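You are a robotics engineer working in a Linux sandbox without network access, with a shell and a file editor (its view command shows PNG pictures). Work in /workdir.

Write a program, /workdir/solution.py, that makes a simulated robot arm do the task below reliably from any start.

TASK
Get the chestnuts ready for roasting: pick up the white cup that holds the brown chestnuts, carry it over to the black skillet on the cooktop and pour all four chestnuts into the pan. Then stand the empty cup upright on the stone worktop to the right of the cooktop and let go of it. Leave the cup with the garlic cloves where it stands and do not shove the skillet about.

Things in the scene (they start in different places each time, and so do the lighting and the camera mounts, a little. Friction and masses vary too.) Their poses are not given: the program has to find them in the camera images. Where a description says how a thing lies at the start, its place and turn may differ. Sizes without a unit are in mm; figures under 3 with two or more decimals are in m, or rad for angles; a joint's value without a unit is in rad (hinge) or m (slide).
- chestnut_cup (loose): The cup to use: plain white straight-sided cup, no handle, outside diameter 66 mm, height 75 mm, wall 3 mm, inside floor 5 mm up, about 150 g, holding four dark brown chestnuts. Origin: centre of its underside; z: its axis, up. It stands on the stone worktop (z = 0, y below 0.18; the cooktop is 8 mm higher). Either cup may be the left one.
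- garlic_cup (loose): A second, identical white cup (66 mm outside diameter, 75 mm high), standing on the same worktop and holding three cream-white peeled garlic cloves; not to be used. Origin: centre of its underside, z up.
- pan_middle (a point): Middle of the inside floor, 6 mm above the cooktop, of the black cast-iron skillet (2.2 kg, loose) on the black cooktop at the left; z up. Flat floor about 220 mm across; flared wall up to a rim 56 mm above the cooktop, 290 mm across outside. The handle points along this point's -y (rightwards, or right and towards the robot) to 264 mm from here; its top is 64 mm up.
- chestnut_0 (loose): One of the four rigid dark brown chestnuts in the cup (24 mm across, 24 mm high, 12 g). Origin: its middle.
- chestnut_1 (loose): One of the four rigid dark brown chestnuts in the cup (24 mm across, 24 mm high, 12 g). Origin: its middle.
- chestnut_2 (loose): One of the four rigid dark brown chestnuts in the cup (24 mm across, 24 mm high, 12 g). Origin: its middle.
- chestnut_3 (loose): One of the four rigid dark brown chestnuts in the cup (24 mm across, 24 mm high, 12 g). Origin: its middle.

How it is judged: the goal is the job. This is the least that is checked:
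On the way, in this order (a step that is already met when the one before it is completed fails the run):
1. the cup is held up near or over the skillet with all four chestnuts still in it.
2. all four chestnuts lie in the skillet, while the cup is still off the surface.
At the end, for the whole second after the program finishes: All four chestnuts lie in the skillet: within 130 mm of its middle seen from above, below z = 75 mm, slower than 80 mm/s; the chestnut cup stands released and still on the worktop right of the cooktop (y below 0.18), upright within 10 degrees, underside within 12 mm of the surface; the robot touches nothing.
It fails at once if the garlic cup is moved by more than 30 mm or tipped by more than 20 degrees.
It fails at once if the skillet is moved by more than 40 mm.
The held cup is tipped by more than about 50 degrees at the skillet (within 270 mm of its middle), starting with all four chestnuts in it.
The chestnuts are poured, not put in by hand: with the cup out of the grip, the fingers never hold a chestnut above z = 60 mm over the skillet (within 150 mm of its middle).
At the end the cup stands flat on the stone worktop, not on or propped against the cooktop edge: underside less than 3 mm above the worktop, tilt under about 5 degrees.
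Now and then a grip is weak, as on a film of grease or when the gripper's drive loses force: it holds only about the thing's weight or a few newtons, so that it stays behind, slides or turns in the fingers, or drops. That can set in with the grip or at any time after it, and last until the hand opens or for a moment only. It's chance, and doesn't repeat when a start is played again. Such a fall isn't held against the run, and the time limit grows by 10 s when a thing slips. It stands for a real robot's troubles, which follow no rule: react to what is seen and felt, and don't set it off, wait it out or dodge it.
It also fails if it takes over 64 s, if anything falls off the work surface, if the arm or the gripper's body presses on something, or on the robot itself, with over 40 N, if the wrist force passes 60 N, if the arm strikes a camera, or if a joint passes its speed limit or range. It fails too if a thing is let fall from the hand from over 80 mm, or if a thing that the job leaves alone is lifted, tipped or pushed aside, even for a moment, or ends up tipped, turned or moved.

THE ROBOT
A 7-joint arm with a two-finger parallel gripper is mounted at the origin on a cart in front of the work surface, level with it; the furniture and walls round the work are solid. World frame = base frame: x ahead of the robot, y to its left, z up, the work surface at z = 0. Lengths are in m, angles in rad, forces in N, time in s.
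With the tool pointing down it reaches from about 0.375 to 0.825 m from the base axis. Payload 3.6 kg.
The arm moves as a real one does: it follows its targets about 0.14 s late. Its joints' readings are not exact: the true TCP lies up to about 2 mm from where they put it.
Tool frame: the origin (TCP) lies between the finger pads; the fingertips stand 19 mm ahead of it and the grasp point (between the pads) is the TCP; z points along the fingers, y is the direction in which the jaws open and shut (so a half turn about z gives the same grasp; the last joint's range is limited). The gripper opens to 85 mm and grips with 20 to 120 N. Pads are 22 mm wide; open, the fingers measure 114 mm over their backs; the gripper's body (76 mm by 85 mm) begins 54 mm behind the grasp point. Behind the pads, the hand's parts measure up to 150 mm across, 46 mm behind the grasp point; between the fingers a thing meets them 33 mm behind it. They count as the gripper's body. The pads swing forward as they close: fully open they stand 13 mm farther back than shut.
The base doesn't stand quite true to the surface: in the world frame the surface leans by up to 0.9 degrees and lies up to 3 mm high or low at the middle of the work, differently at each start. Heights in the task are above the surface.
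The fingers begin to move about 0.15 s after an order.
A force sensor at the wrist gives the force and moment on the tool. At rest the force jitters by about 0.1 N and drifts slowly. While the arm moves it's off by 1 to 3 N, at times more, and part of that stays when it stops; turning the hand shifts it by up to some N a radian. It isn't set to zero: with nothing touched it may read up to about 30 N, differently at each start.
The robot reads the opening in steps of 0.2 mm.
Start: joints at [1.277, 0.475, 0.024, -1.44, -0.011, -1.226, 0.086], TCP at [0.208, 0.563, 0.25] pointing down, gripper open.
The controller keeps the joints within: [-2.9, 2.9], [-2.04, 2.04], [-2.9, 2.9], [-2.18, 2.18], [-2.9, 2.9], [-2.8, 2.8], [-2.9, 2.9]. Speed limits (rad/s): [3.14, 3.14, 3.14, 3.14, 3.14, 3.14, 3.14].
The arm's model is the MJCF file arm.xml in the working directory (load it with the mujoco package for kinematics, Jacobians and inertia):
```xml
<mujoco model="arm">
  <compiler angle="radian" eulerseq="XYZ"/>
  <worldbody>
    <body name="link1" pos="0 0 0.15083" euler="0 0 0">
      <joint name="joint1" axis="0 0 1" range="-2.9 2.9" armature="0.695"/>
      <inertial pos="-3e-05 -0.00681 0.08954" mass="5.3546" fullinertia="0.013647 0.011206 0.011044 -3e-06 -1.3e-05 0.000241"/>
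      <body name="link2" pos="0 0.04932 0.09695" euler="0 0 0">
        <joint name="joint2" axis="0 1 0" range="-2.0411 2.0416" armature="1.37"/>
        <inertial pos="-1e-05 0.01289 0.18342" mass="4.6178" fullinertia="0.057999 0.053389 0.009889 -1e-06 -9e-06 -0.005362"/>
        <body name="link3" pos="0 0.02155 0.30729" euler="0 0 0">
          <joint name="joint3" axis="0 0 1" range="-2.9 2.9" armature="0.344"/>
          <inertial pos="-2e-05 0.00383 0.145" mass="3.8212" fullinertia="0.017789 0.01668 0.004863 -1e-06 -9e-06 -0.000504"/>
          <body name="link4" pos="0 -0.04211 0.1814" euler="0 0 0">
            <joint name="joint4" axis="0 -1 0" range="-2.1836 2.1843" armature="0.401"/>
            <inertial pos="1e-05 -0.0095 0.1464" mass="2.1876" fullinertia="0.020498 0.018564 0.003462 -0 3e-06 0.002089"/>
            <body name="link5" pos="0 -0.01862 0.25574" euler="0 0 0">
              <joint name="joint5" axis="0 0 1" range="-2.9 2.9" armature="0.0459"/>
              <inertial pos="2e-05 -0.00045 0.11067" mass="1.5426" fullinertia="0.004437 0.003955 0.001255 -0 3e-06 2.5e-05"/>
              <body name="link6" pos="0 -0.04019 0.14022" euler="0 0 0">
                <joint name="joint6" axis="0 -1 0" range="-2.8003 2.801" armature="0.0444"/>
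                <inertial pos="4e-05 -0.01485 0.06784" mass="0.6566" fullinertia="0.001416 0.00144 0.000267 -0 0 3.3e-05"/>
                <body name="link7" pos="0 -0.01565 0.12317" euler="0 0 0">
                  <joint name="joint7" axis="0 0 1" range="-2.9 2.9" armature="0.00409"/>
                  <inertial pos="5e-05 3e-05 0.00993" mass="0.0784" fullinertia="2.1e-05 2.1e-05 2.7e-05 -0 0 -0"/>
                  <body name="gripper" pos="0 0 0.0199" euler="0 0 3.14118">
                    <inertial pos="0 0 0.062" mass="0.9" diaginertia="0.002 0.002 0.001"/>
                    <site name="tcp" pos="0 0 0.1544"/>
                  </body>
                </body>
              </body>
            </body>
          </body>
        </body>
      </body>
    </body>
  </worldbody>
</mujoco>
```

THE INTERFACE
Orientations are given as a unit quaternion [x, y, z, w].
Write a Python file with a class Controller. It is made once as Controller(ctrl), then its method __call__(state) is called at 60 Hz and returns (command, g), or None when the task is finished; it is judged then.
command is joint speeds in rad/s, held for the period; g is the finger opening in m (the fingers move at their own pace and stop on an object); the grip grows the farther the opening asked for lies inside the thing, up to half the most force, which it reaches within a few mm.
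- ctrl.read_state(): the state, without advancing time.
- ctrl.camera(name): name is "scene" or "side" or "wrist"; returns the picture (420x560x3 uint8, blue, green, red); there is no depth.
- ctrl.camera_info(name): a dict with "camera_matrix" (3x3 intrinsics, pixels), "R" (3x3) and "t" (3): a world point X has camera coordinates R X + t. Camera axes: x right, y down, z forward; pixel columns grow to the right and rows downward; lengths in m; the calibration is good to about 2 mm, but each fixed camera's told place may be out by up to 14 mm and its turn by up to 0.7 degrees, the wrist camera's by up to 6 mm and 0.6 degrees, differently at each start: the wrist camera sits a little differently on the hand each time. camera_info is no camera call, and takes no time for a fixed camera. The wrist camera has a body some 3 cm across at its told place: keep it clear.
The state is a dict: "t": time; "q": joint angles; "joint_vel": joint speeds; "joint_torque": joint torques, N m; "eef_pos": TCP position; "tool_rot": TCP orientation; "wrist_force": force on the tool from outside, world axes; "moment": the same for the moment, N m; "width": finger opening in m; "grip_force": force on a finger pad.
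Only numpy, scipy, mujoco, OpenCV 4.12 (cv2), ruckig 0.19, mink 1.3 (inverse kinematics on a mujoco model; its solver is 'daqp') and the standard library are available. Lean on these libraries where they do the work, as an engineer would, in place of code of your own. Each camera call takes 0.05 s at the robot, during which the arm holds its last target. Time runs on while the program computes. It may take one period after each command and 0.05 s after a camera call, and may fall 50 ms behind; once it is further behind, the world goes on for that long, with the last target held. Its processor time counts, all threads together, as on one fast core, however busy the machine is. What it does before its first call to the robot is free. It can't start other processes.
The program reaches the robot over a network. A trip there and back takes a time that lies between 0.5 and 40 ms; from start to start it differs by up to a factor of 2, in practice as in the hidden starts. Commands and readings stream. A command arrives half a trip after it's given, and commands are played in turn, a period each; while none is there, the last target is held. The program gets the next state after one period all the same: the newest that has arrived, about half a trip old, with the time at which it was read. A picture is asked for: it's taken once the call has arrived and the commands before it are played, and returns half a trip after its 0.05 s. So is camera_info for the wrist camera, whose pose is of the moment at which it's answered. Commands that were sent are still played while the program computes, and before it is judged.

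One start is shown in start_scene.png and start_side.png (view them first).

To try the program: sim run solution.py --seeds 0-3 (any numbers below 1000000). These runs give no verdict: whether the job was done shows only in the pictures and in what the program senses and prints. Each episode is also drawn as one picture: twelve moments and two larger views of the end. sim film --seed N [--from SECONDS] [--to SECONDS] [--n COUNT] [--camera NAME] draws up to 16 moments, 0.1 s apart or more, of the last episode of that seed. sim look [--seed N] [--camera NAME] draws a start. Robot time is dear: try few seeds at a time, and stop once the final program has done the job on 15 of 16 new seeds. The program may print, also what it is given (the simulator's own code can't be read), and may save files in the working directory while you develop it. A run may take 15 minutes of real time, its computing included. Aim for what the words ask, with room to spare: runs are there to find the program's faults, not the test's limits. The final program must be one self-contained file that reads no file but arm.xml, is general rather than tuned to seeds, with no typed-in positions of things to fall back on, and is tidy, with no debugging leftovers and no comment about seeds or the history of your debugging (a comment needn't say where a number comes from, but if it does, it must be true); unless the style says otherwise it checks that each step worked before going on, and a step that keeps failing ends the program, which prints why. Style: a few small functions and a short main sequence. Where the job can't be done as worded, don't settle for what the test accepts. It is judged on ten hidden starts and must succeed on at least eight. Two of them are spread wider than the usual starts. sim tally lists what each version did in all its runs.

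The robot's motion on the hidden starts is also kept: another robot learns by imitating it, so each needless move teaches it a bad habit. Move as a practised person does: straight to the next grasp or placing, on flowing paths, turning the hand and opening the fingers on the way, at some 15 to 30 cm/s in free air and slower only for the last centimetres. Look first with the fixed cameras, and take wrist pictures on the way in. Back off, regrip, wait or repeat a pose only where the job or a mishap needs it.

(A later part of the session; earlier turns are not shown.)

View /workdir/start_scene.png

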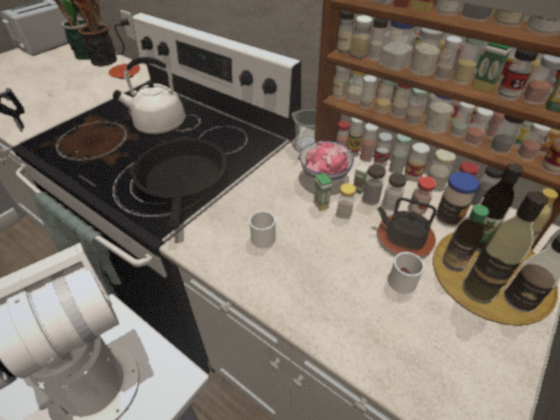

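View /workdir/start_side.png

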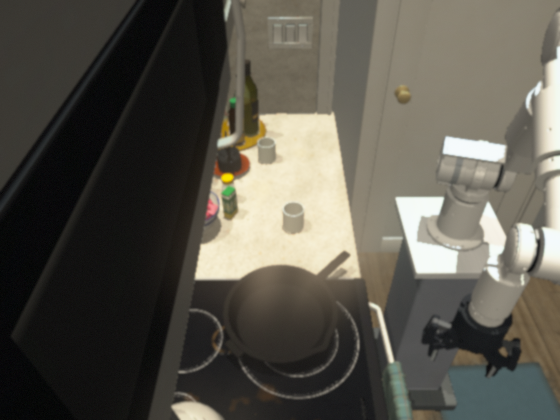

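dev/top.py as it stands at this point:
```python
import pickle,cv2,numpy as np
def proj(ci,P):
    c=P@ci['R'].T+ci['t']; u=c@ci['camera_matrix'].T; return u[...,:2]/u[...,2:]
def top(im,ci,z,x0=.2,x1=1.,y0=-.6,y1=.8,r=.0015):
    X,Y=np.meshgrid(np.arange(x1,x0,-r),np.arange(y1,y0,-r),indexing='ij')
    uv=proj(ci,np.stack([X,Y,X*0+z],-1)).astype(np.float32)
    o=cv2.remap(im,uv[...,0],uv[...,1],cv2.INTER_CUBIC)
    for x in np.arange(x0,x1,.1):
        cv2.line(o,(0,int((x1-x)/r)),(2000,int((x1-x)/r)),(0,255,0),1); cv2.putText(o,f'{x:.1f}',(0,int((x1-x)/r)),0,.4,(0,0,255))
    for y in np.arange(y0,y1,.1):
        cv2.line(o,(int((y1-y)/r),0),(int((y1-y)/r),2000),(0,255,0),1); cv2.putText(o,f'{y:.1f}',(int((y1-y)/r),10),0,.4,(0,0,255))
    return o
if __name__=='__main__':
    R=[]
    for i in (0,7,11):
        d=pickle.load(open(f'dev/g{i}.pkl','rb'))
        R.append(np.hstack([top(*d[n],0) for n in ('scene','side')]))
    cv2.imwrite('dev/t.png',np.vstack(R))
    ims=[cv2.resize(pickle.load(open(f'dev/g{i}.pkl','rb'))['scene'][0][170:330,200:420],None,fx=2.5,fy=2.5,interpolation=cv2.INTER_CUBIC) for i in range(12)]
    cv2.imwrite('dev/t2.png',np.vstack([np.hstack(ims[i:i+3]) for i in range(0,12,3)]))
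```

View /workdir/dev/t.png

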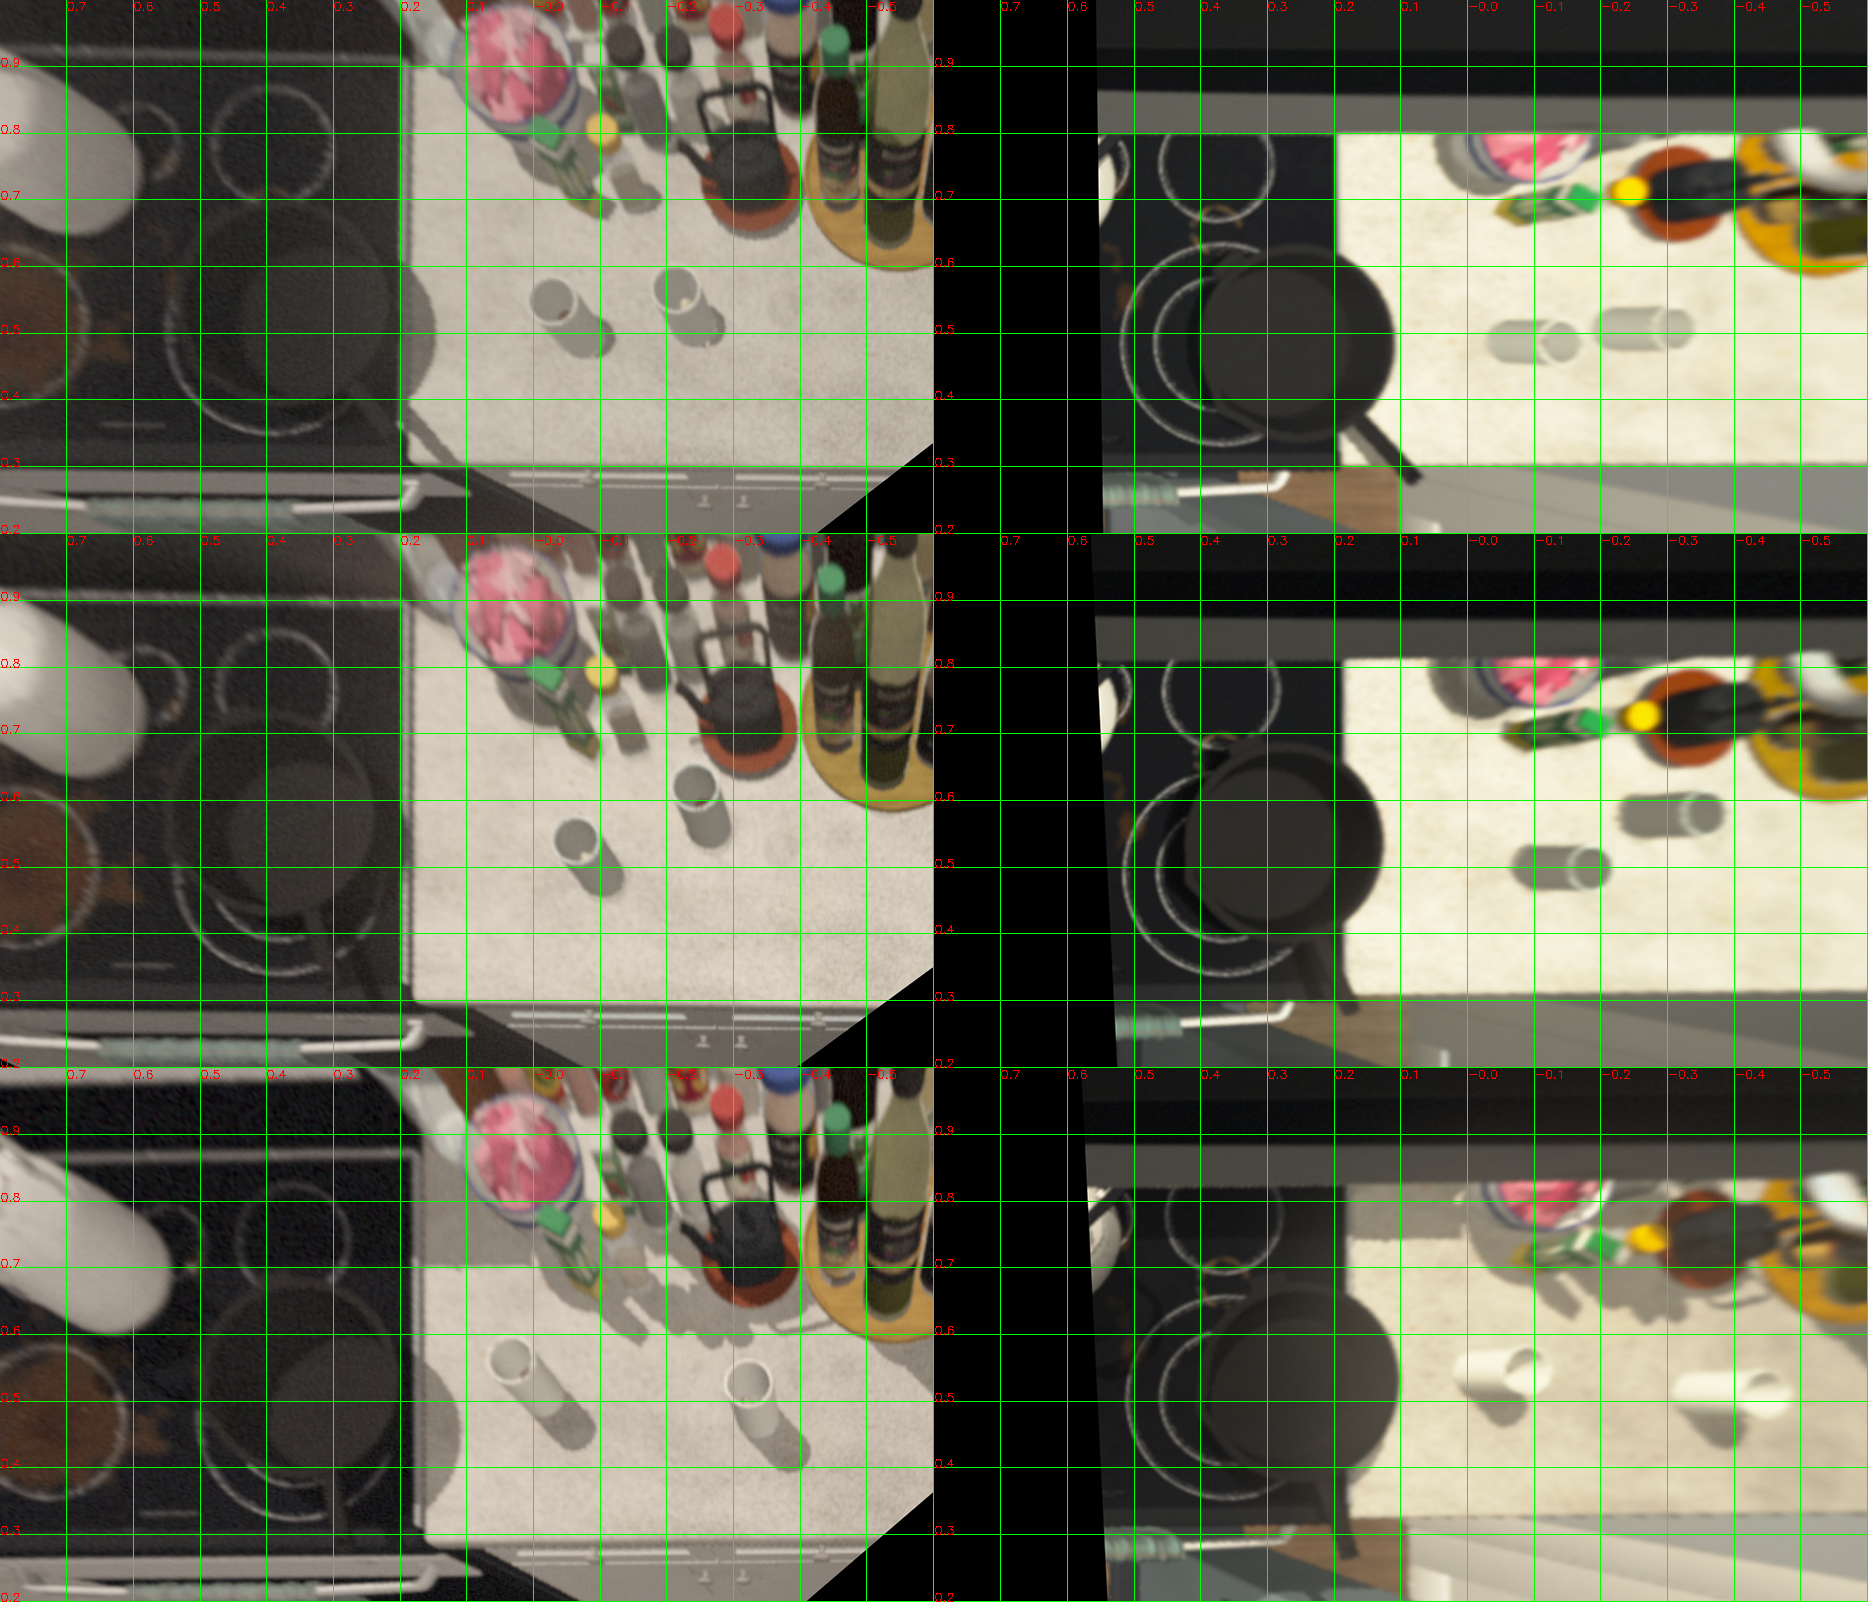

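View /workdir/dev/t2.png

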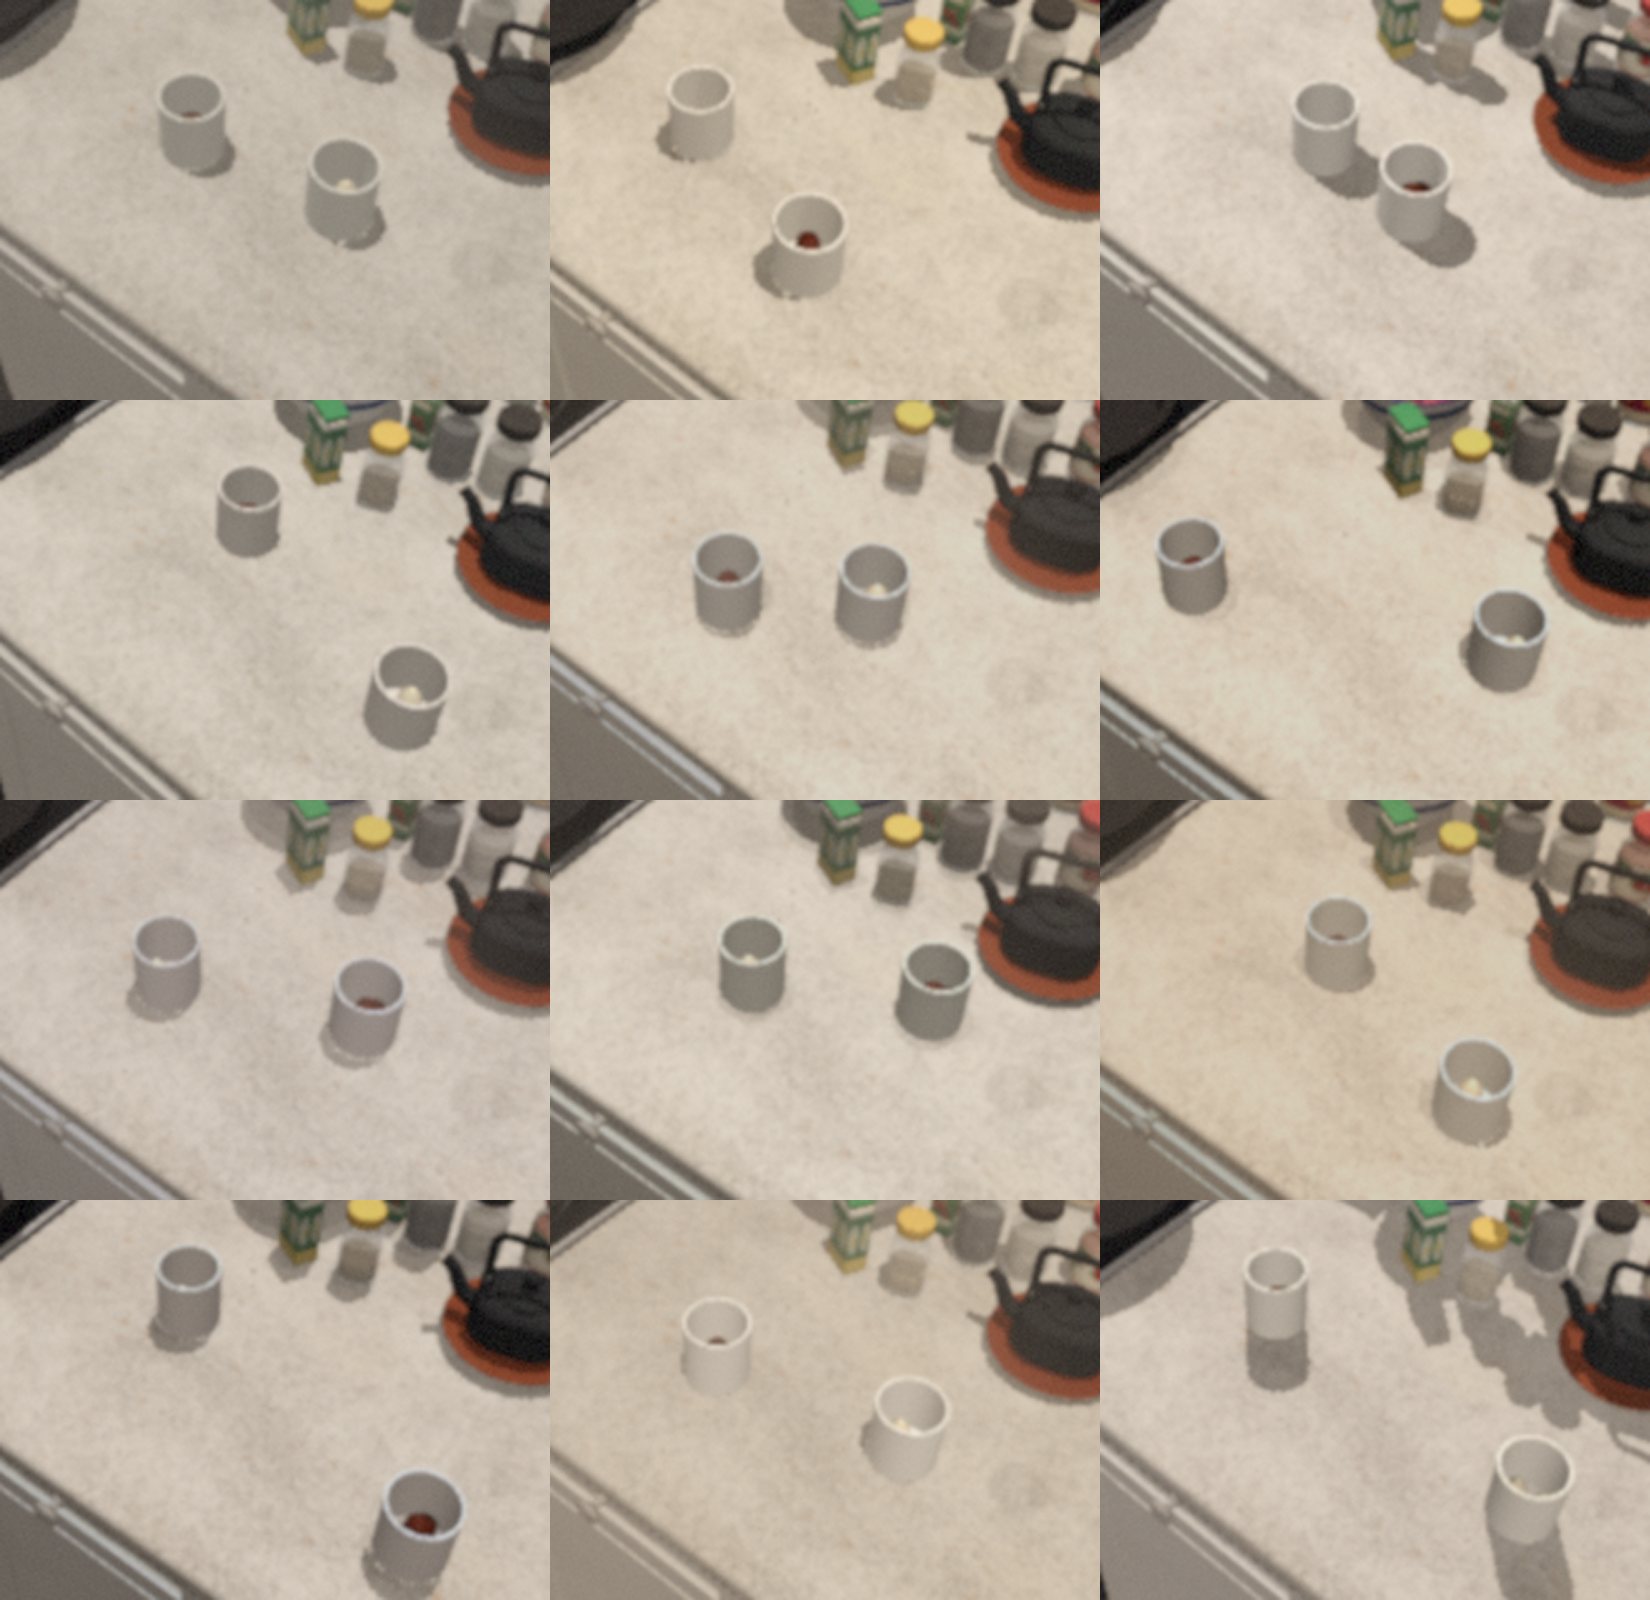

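```bash
cd /workdir; cat > dev/w.py <<'E'
import pickle,cv2,numpy as np
from top import proj
from scipy.spatial.transform import Rotation as Ro
ims=[]
for i in range(12):
    d=pickle.load(open(f'dev/g{i}.pkl','rb')); im,ci=d['wrist']
    Rt=Ro.from_quat(d['st']['tool_rot']).as_matrix()
    P=np.array([[x,y*s,z] for x in(-.011,.011) for y in (.0427,) for s in(-1,1) for z in (.006,-.0315)])
    uv=proj(ci,P@Rt.T+d['st']['eef_pos'])
    im=cv2.resize(im,None,fx=2,fy=2,interpolation=cv2.INTER_CUBIC)
    for u in uv: cv2.circle(im,(int(u[0]*2+.5),int(u[1]*2+.5)),2,(0,0,255),-1)
    ims.append(im[540:,:900]); print(ci['camera_matrix'][[0,0,1],[0,2,2]],d['st']['width'])
cv2.imwrite('dev/t.png',np.vstack([np.hstack(ims[i:i+2]) for i in range(0,12,2)]))
E
python dev/w.py
```

View /workdir/dev/t.png

```text
[367.43169672 279.1639966  214.51690583] 0.085428
[367.43169672 279.1639966  214.51690583] 0.085428
[367.43169672 279.1639966  214.51690583] 0.085428
[367.43169672 279.1639966  214.51690583] 0.085428
[367.43169672 279.1639966  214.51690583] 0.085428
[367.43169672 279.1639966  214.51690583] 0.085428
[367.43169672 279.1639966  214.51690583] 0.085428
[367.43169672 279.1639966  214.51690583] 0.085428
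[367.43169672 279.1639966  214.51690583] 0.085428
[367.43169672 279.1639966  214.51690583] 0.085428
[367.43169672 279.1639966  214.51690583] 0.085428
[367.43169672 279.1639966  214.51690583] 0.085428
```

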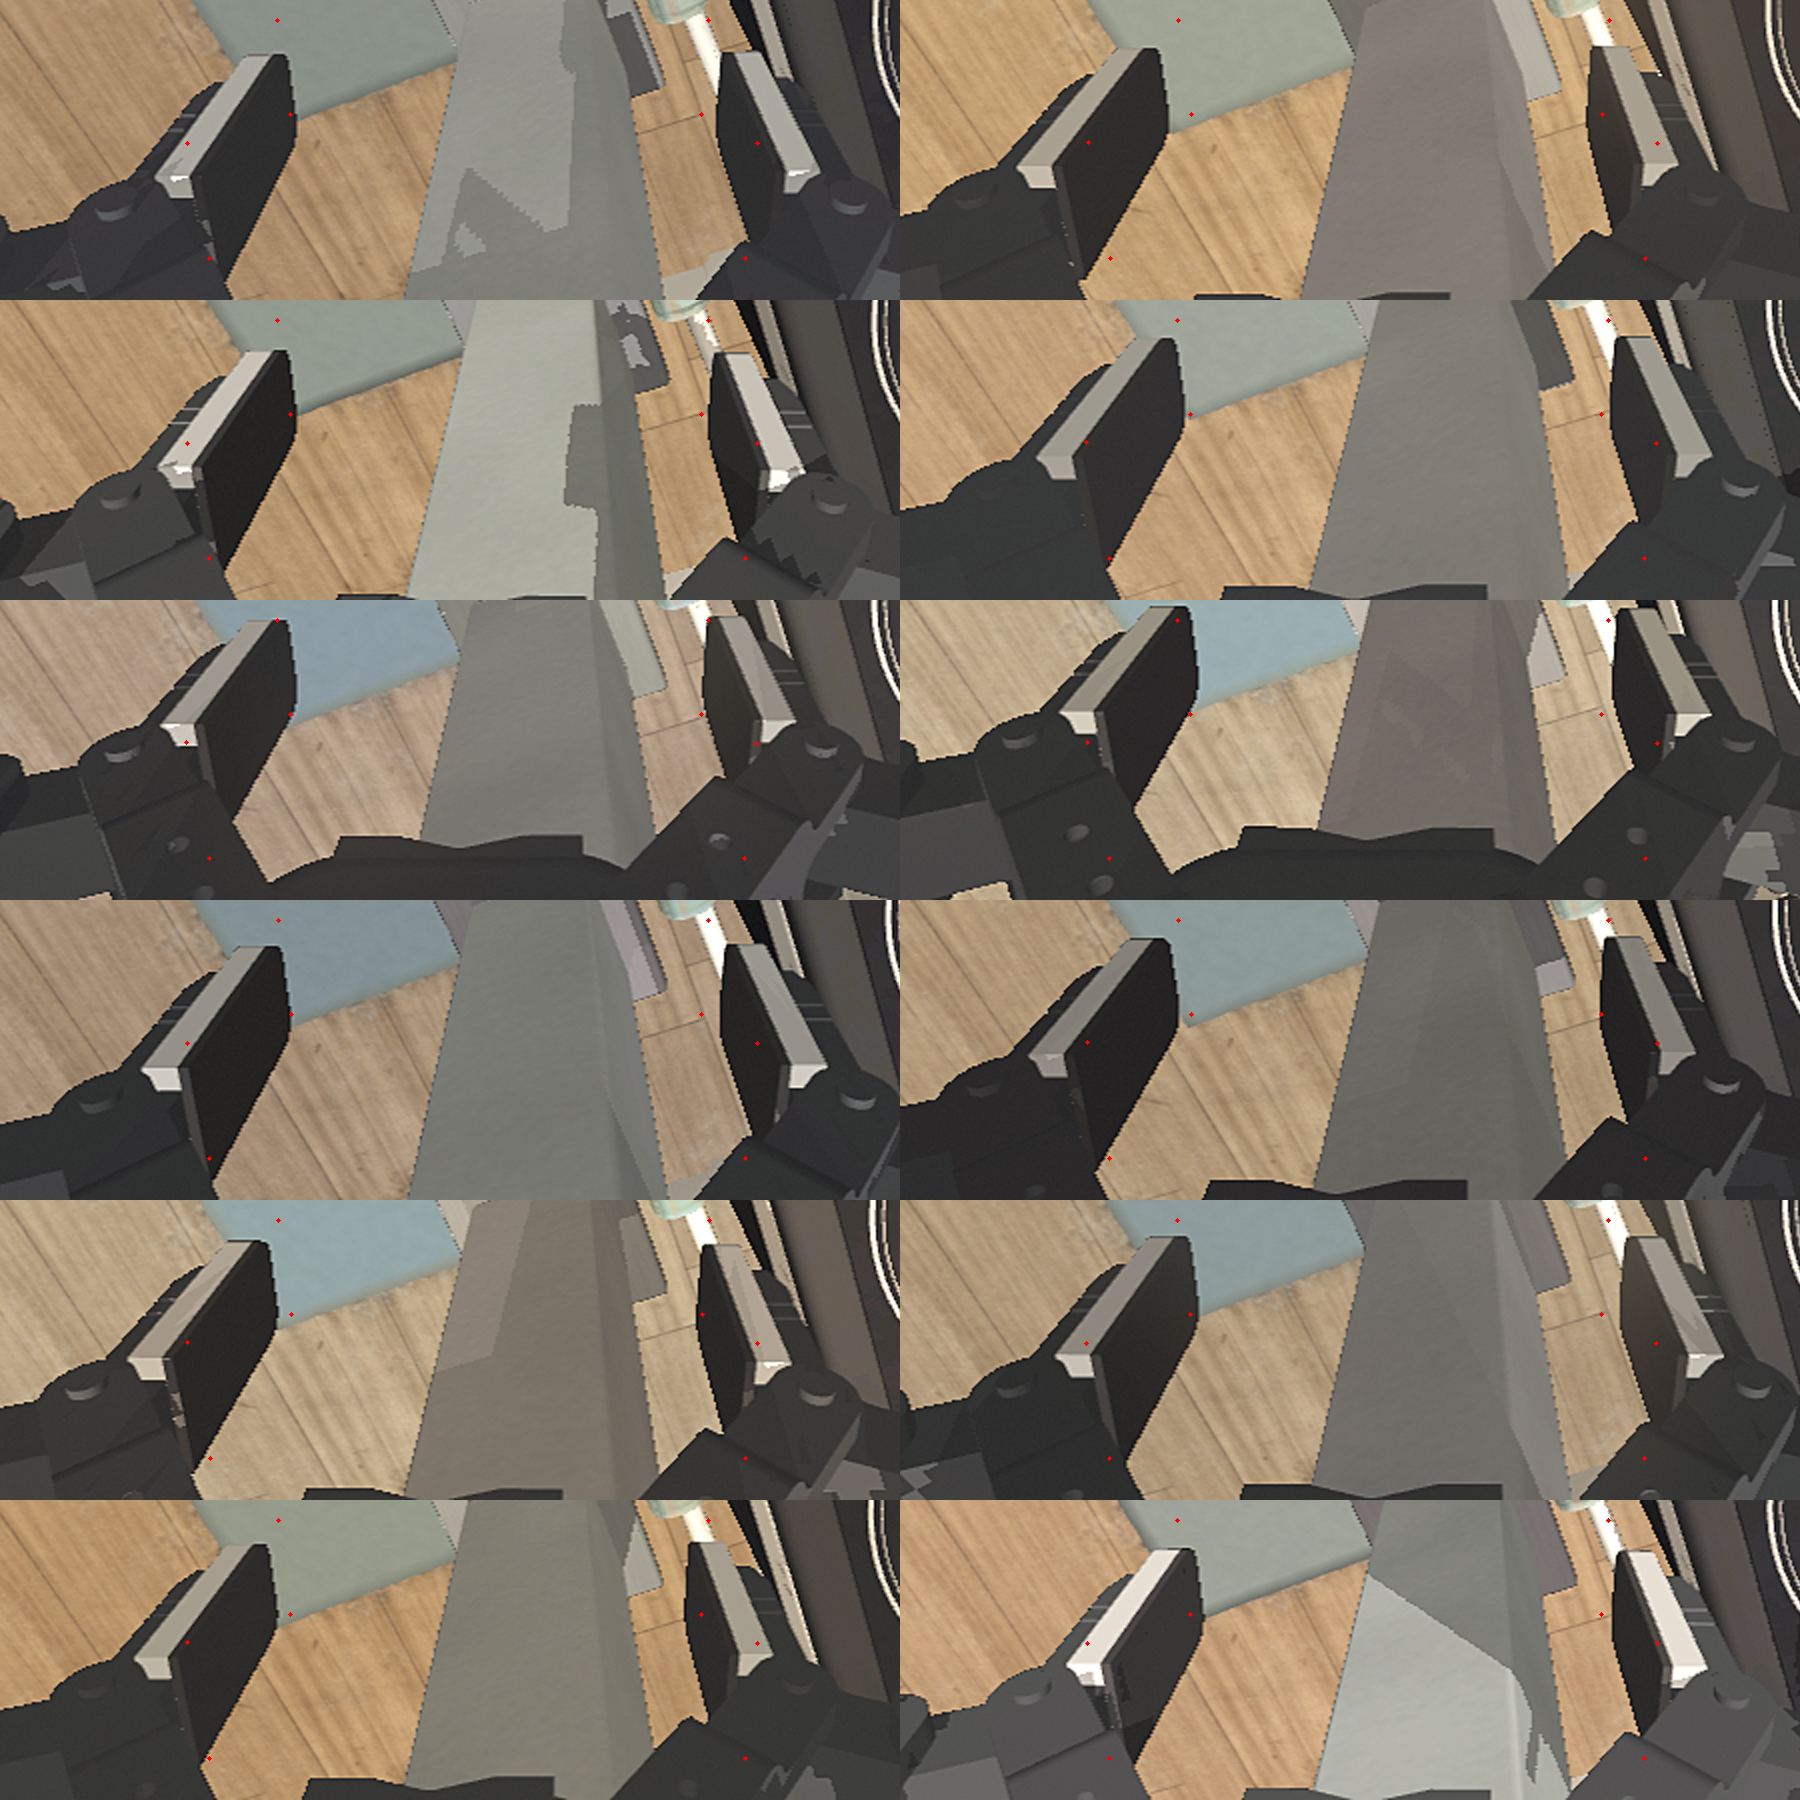

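```bash
cd /workdir; cat > dev/per.py <<'E'
import numpy as np, cv2
from scipy.spatial.transform import Rotation
CUP_R,CUP_H=.033,.075
class View:
    def __init__(s,image,K,R,t): s.image,s.K,s.R,s.t=image,K,R,t; s.gray=np.log(cv2.cvtColor(image,cv2.COLOR_BGR2GRAY).astype(np.float32)+12)
    def pixels(s,P):
        u=(P@s.R.T+s.t)@s.K.T
        return (u[...,:2]/u[...,2:]).astype(np.float32)
    def sample(s,P,image=None):
        image=s.gray if image is None else image
        uv=s.pixels(P)
        return cv2.remap(image,uv.reshape(-1,uv.shape[-2],2),None,cv2.INTER_LINEAR,borderMode=cv2.BORDER_REPLICATE).reshape(P.shape[:-1]+image.shape[2:])
def grid(*axes): return np.stack(np.meshgrid(*axes,indexing='ij'),-1)
def spokes(n):
    a=np.arange(n)*2*np.pi/n
    return np.c_[np.cos(a),np.sin(a),0*a]
def shifted(top,d):
    M=np.float32([[1,0,d[1]],[0,1,d[0]]])
    return cv2.warpAffine(top,M,top.shape[::-1],flags=cv2.INTER_LINEAR|cv2.WARP_INVERSE_MAP,borderMode=cv2.BORDER_REPLICATE)
def rim_map(view,G,step,gap):
    top=view.sample(G); sc=0
    for u in spokes(20):
        i,r,o=(shifted(top,u*(CUP_R-.0015+d)/step) for d in(-gap,0,gap))
        sc=sc+np.clip(r-i,-.05,.05)+.5*np.clip(r-o,-.05,.05)
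    return sc/(20*.075)
def peaks(sc,G,n,rad):
    sc=sc.copy();out=[]
    for _ in range(n):
        p=G.reshape(-1,3)[sc.argmax()]; out.append((p,sc.max())); sc[np.linalg.norm(G-p,axis=-1)<rad]=-9
    return out
def pan_map(view,G,step):
    g=cv2.morphologyEx(view.gray,cv2.MORPH_OPEN,np.ones((5,5),np.uint8)); g=cv2.GaussianBlur(g,(0,0),1)
    res=[]
    for r,z,sign in((.145,.064,0),(.11,.014,1)):
        top=view.sample(G*[1,1,0]+[0,0,z],g)
        gx,gy=cv2.Sobel(top,-1,0,1)/8,cv2.Sobel(top,-1,1,0)/8
        m=np.hypot(gx,gy); sc=0
        for u in spokes(48):
            c=(gx*u[0]+gy*u[1])/(m+1e-9)
            sc=sc+shifted((c**8-.27)*m/(m+.01),u*r/step)
        res.append(sc/48)
    return res
def pad_fit(view,tip=.004):
    pts=[];nor=[]
    for s in(-1,1):
        for z in np.linspace(-.022,-.002,8):
            for x in(-1,1): pts.append([x*.011,s*.0427,z]); nor.append([x,0,0])
        for x in np.linspace(-.006,.006,6): pts.append([x,s*.0427,tip]); nor.append([0,0,1])
    return np.array(pts),np.array(nor)
E
cat > dev/t1.py <<'E'
import pickle,time,sys,glob
from per import *
np.set_printoptions(precision=3,suppress=True,linewidth=200)
ims=[]
for i in range(12):
    d=pickle.load(open(f'dev/g{i}.pkl','rb'))
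    V={n:View(d[n][0],d[n][1]['camera_matrix'],d[n][1]['R'],d[n][1]['t']) for n in('scene','side')}
    t=time.time()
    G=grid(np.arange(.28,.72,.002),np.arange(-.55,.22,.002),[CUP_H])[:,:,0]
    pk=peaks(rim_map(V['scene'],G,.002,.005),G,4,.05)
    print(i,[(p[:2],round(float(s),2)) for p,s in pk],round(time.time()-t,3))
    G=grid(np.arange(.2,.9,.003),np.arange(.05,.75,.003),[0])[:,:,0]
    row=[]
    for n in V:
        t=time.time();a,b=pan_map(V[n],G,.003)
        print('    ',n,[[(p[:2],round(float(s),2)) for p,s in peaks(m,G,2,.03)] for m in (a,b,a+b)],round(time.time()-t,3))
E
python dev/t1.py | sed 's/array//g'
```

```text
0 [(([ 0.514, -0.24 ]), 0.78), (([ 0.496, -0.074]), 0.69), (([ 0.668, -0.462]), 0.51), (([0.398, 0.154]), 0.47)] 0.118
     scene [[(([0.479, 0.302]), 0.27), (([0.512, 0.29 ]), 0.25)], [(([0.512, 0.317]), 0.34), (([0.74, 0.68]), 0.27)], [(([0.506, 0.305]), 0.5), (([0.476, 0.302]), 0.36)]] 0.266
     side [[(([0.485, 0.311]), 0.41), (([0.485, 0.407]), 0.39)], [(([0.488, 0.299]), 0.5), (([0.485, 0.371]), 0.24)], [(([0.488, 0.299]), 0.85), (([0.485, 0.407]), 0.54)]] 0.279
1 [(([ 0.452, -0.194]), 0.93), (([ 0.514, -0.012]), 0.91), (([0.666, 0.178]), 0.55), (([ 0.652, -0.294]), 0.53)] 0.094
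     scene [[(([0.545, 0.281]), 0.34), (([0.473, 0.26 ]), 0.25)], [(([0.548, 0.296]), 0.41), (([0.731, 0.656]), 0.27)], [(([0.542, 0.281]), 0.71), (([0.515, 0.251]), 0.38)]] 0.281
     side [[(([0.536, 0.278]), 0.38), (([0.488, 0.398]), 0.33)], [(([0.533, 0.272]), 0.49), (([0.491, 0.362]), 0.27)], [(([0.533, 0.275]), 0.85), (([0.488, 0.398]), 0.47)]] 0.287
2 [(([ 0.496, -0.22 ]), 0.9), (([ 0.506, -0.104]), 0.81), (([0.346, 0.162]), 0.63), (([ 0.654, -0.446]), 0.61)] 0.067
     scene [[(([0.44 , 0.254]), 0.28), (([0.494, 0.347]), 0.27)], [(([0.506, 0.353]), 0.4), (([0.713, 0.686]), 0.28)], [(([0.497, 0.35 ]), 0.65), (([0.467, 0.341]), 0.39)]] 0.27
     side [[(([0.512, 0.353]), 0.39), (([0.509, 0.413]), 0.38)], [(([0.512, 0.332]), 0.4), (([0.506, 0.38 ]), 0.25)], [(([0.512, 0.347]), 0.69), (([0.509, 0.413]), 0.53)]] 0.267
3 [(([ 0.478, -0.32 ]), 0.79), (([ 0.554, -0.078]), 0.71), (([0.348, 0.146]), 0.56), (([0.564, 0.152]), 0.54)] 0.099
     scene [[(([0.491, 0.311]), 0.35), (([0.467, 0.281]), 0.28)], [(([0.5  , 0.314]), 0.48), (([0.701, 0.659]), 0.27)], [(([0.494, 0.311]), 0.73), (([0.47 , 0.278]), 0.45)]] 0.27
     side [[(([0.506, 0.311]), 0.38), (([0.494, 0.38 ]), 0.38)], [(([0.5  , 0.299]), 0.48), (([0.743, 0.632]), 0.26)], [(([0.503, 0.305]), 0.83), (([0.485, 0.329]), 0.49)]] 0.263
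4 [(([ 0.44, -0.1 ]), 0.67), (([ 0.518, -0.216]), 0.64), (([ 0.67 , -0.456]), 0.52), (([ 0.648, -0.354]), 0.48)] 0.072
     scene [[(([0.506, 0.35 ]), 0.27), (([0.47 , 0.329]), 0.25)], [(([0.509, 0.356]), 0.39), (([0.713, 0.659]), 0.26)], [(([0.509, 0.353]), 0.58), (([0.467, 0.335]), 0.34)]] 0.271
     side [[(([0.491, 0.401]), 0.37), (([0.509, 0.353]), 0.34)], [(([0.509, 0.332]), 0.39), (([0.464, 0.407]), 0.23)], [(([0.506, 0.332]), 0.61), (([0.491, 0.401]), 0.56)]] 0.307
5 [(([ 0.542, -0.286]), 0.73), (([0.434, 0.002]), 0.68), (([0.316, 0.186]), 0.55), (([0.424, 0.15 ]), 0.55)] 0.114
     scene [[(([0.533, 0.296]), 0.33), (([0.503, 0.296]), 0.28)], [(([0.536, 0.305]), 0.51), (([0.71 , 0.659]), 0.27)], [(([0.533, 0.302]), 0.75), (([0.512, 0.269]), 0.41)]] 0.27
     side [[(([0.542, 0.305]), 0.41), (([0.521, 0.359]), 0.34)], [(([0.527, 0.293]), 0.51), (([0.491, 0.365]), 0.28)], [(([0.53, 0.29]), 0.9), (([0.536, 0.32 ]), 0.53)]] 0.258
6 [(([ 0.48 , -0.048]), 0.69), (([ 0.554, -0.238]), 0.65), (([0.43 , 0.172]), 0.56), (([ 0.686, -0.446]), 0.49)] 0.11
     scene [[(([0.479, 0.332]), 0.34), (([0.509, 0.338]), 0.31)], [(([0.506, 0.344]), 0.44), (([0.719, 0.68 ]), 0.28)], [(([0.506, 0.341]), 0.73), (([0.482, 0.308]), 0.43)]] 0.326
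     side [[(([0.488, 0.341]), 0.42), (([0.482, 0.395]), 0.4)], [(([0.494, 0.32 ]), 0.49), (([0.503, 0.251]), 0.24)], [(([0.494, 0.32 ]), 0.88), (([0.488, 0.35 ]), 0.54)]] 0.25
7 [(([ 0.56 , -0.266]), 0.77), (([ 0.488, -0.104]), 0.74), (([ 0.652, -0.454]), 0.52), (([ 0.642, -0.378]), 0.48)] 0.066
     scene [[(([0.455, 0.287]), 0.28), (([0.536, 0.323]), 0.25)], [(([0.542, 0.335]), 0.41), (([0.731, 0.674]), 0.26)], [(([0.536, 0.326]), 0.57), (([0.515, 0.299]), 0.37)]] 0.248
     side [[(([0.539, 0.335]), 0.38), (([0.491, 0.401]), 0.36)], [(([0.536, 0.311]), 0.5), (([0.557, 0.269]), 0.28)], [(([0.536, 0.314]), 0.84), (([0.542, 0.344]), 0.56)]] 0.298
8 [(([ 0.486, -0.312]), 0.71), (([ 0.552, -0.114]), 0.67), (([0.318, 0.148]), 0.51), (([0.39 , 0.202]), 0.47)] 0.069
     scene [[(([0.542, 0.302]), 0.32), (([0.524, 0.275]), 0.26)], [(([0.548, 0.308]), 0.33), (([0.725, 0.65 ]), 0.27)], [(([0.545, 0.305]), 0.62), (([0.524, 0.272]), 0.38)]] 0.277
     side [[(([0.524, 0.287]), 0.38), (([0.485, 0.386]), 0.31)], [(([0.524, 0.281]), 0.31), (([0.488, 0.347]), 0.27)], [(([0.524, 0.287]), 0.68), (([0.485, 0.386]), 0.51)]] 0.266
9 [(([ 0.438, -0.348]), 0.76), (([ 0.538, -0.032]), 0.69), (([0.474, 0.164]), 0.6), (([0.31 , 0.166]), 0.55)] 0.065
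     scene [[(([0.497, 0.335]), 0.37), (([0.464, 0.332]), 0.31)], [(([0.497, 0.347]), 0.43), (([0.527, 0.341]), 0.29)], [(([0.497, 0.338]), 0.72), (([0.47, 0.32]), 0.41)]] 0.251
     side [[(([0.494, 0.416]), 0.39), (([0.491, 0.353]), 0.34)], [(([0.494, 0.341]), 0.42), (([0.5  , 0.278]), 0.23)], [(([0.491, 0.341]), 0.64), (([0.494, 0.419]), 0.58)]] 0.247
10 [(([ 0.516, -0.26 ]), 0.95), (([ 0.484, -0.06 ]), 0.89), (([ 0.648, -0.166]), 0.51), (([ 0.676, -0.45 ]), 0.5)] 0.065
     scene [[(([0.482, 0.308]), 0.22), (([0.512, 0.347]), 0.22)], [(([0.749, 0.689]), 0.28), (([0.518, 0.362]), 0.25)], [(([0.512, 0.35 ]), 0.39), (([0.485, 0.308]), 0.3)]] 0.264
     side [[(([0.491, 0.419]), 0.29), (([0.497, 0.338]), 0.26)], [(([0.452, 0.41 ]), 0.21), (([0.494, 0.338]), 0.21)], [(([0.494, 0.338]), 0.47), (([0.491, 0.419]), 0.45)]] 0.265
11 [(([ 0.476, -0.336]), 0.99), (([ 0.508, -0.014]), 0.87), (([ 0.656, -0.456]), 0.55), (([0.658, 0.18 ]), 0.53)] 0.068
     scene [[(([0.491, 0.29 ]), 0.35), (([0.509, 0.266]), 0.29)], [(([0.473, 0.269]), 0.33), (([0.689, 0.641]), 0.28)], [(([0.47 , 0.263]), 0.52), (([0.497, 0.296]), 0.51)]] 0.249
     side [[(([0.53 , 0.302]), 0.34), (([0.506, 0.398]), 0.33)], [(([0.506, 0.365]), 0.3), (([0.749, 0.635]), 0.22)], [(([0.506, 0.398]), 0.51), (([0.53 , 0.302]), 0.5)]] 0.25
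```

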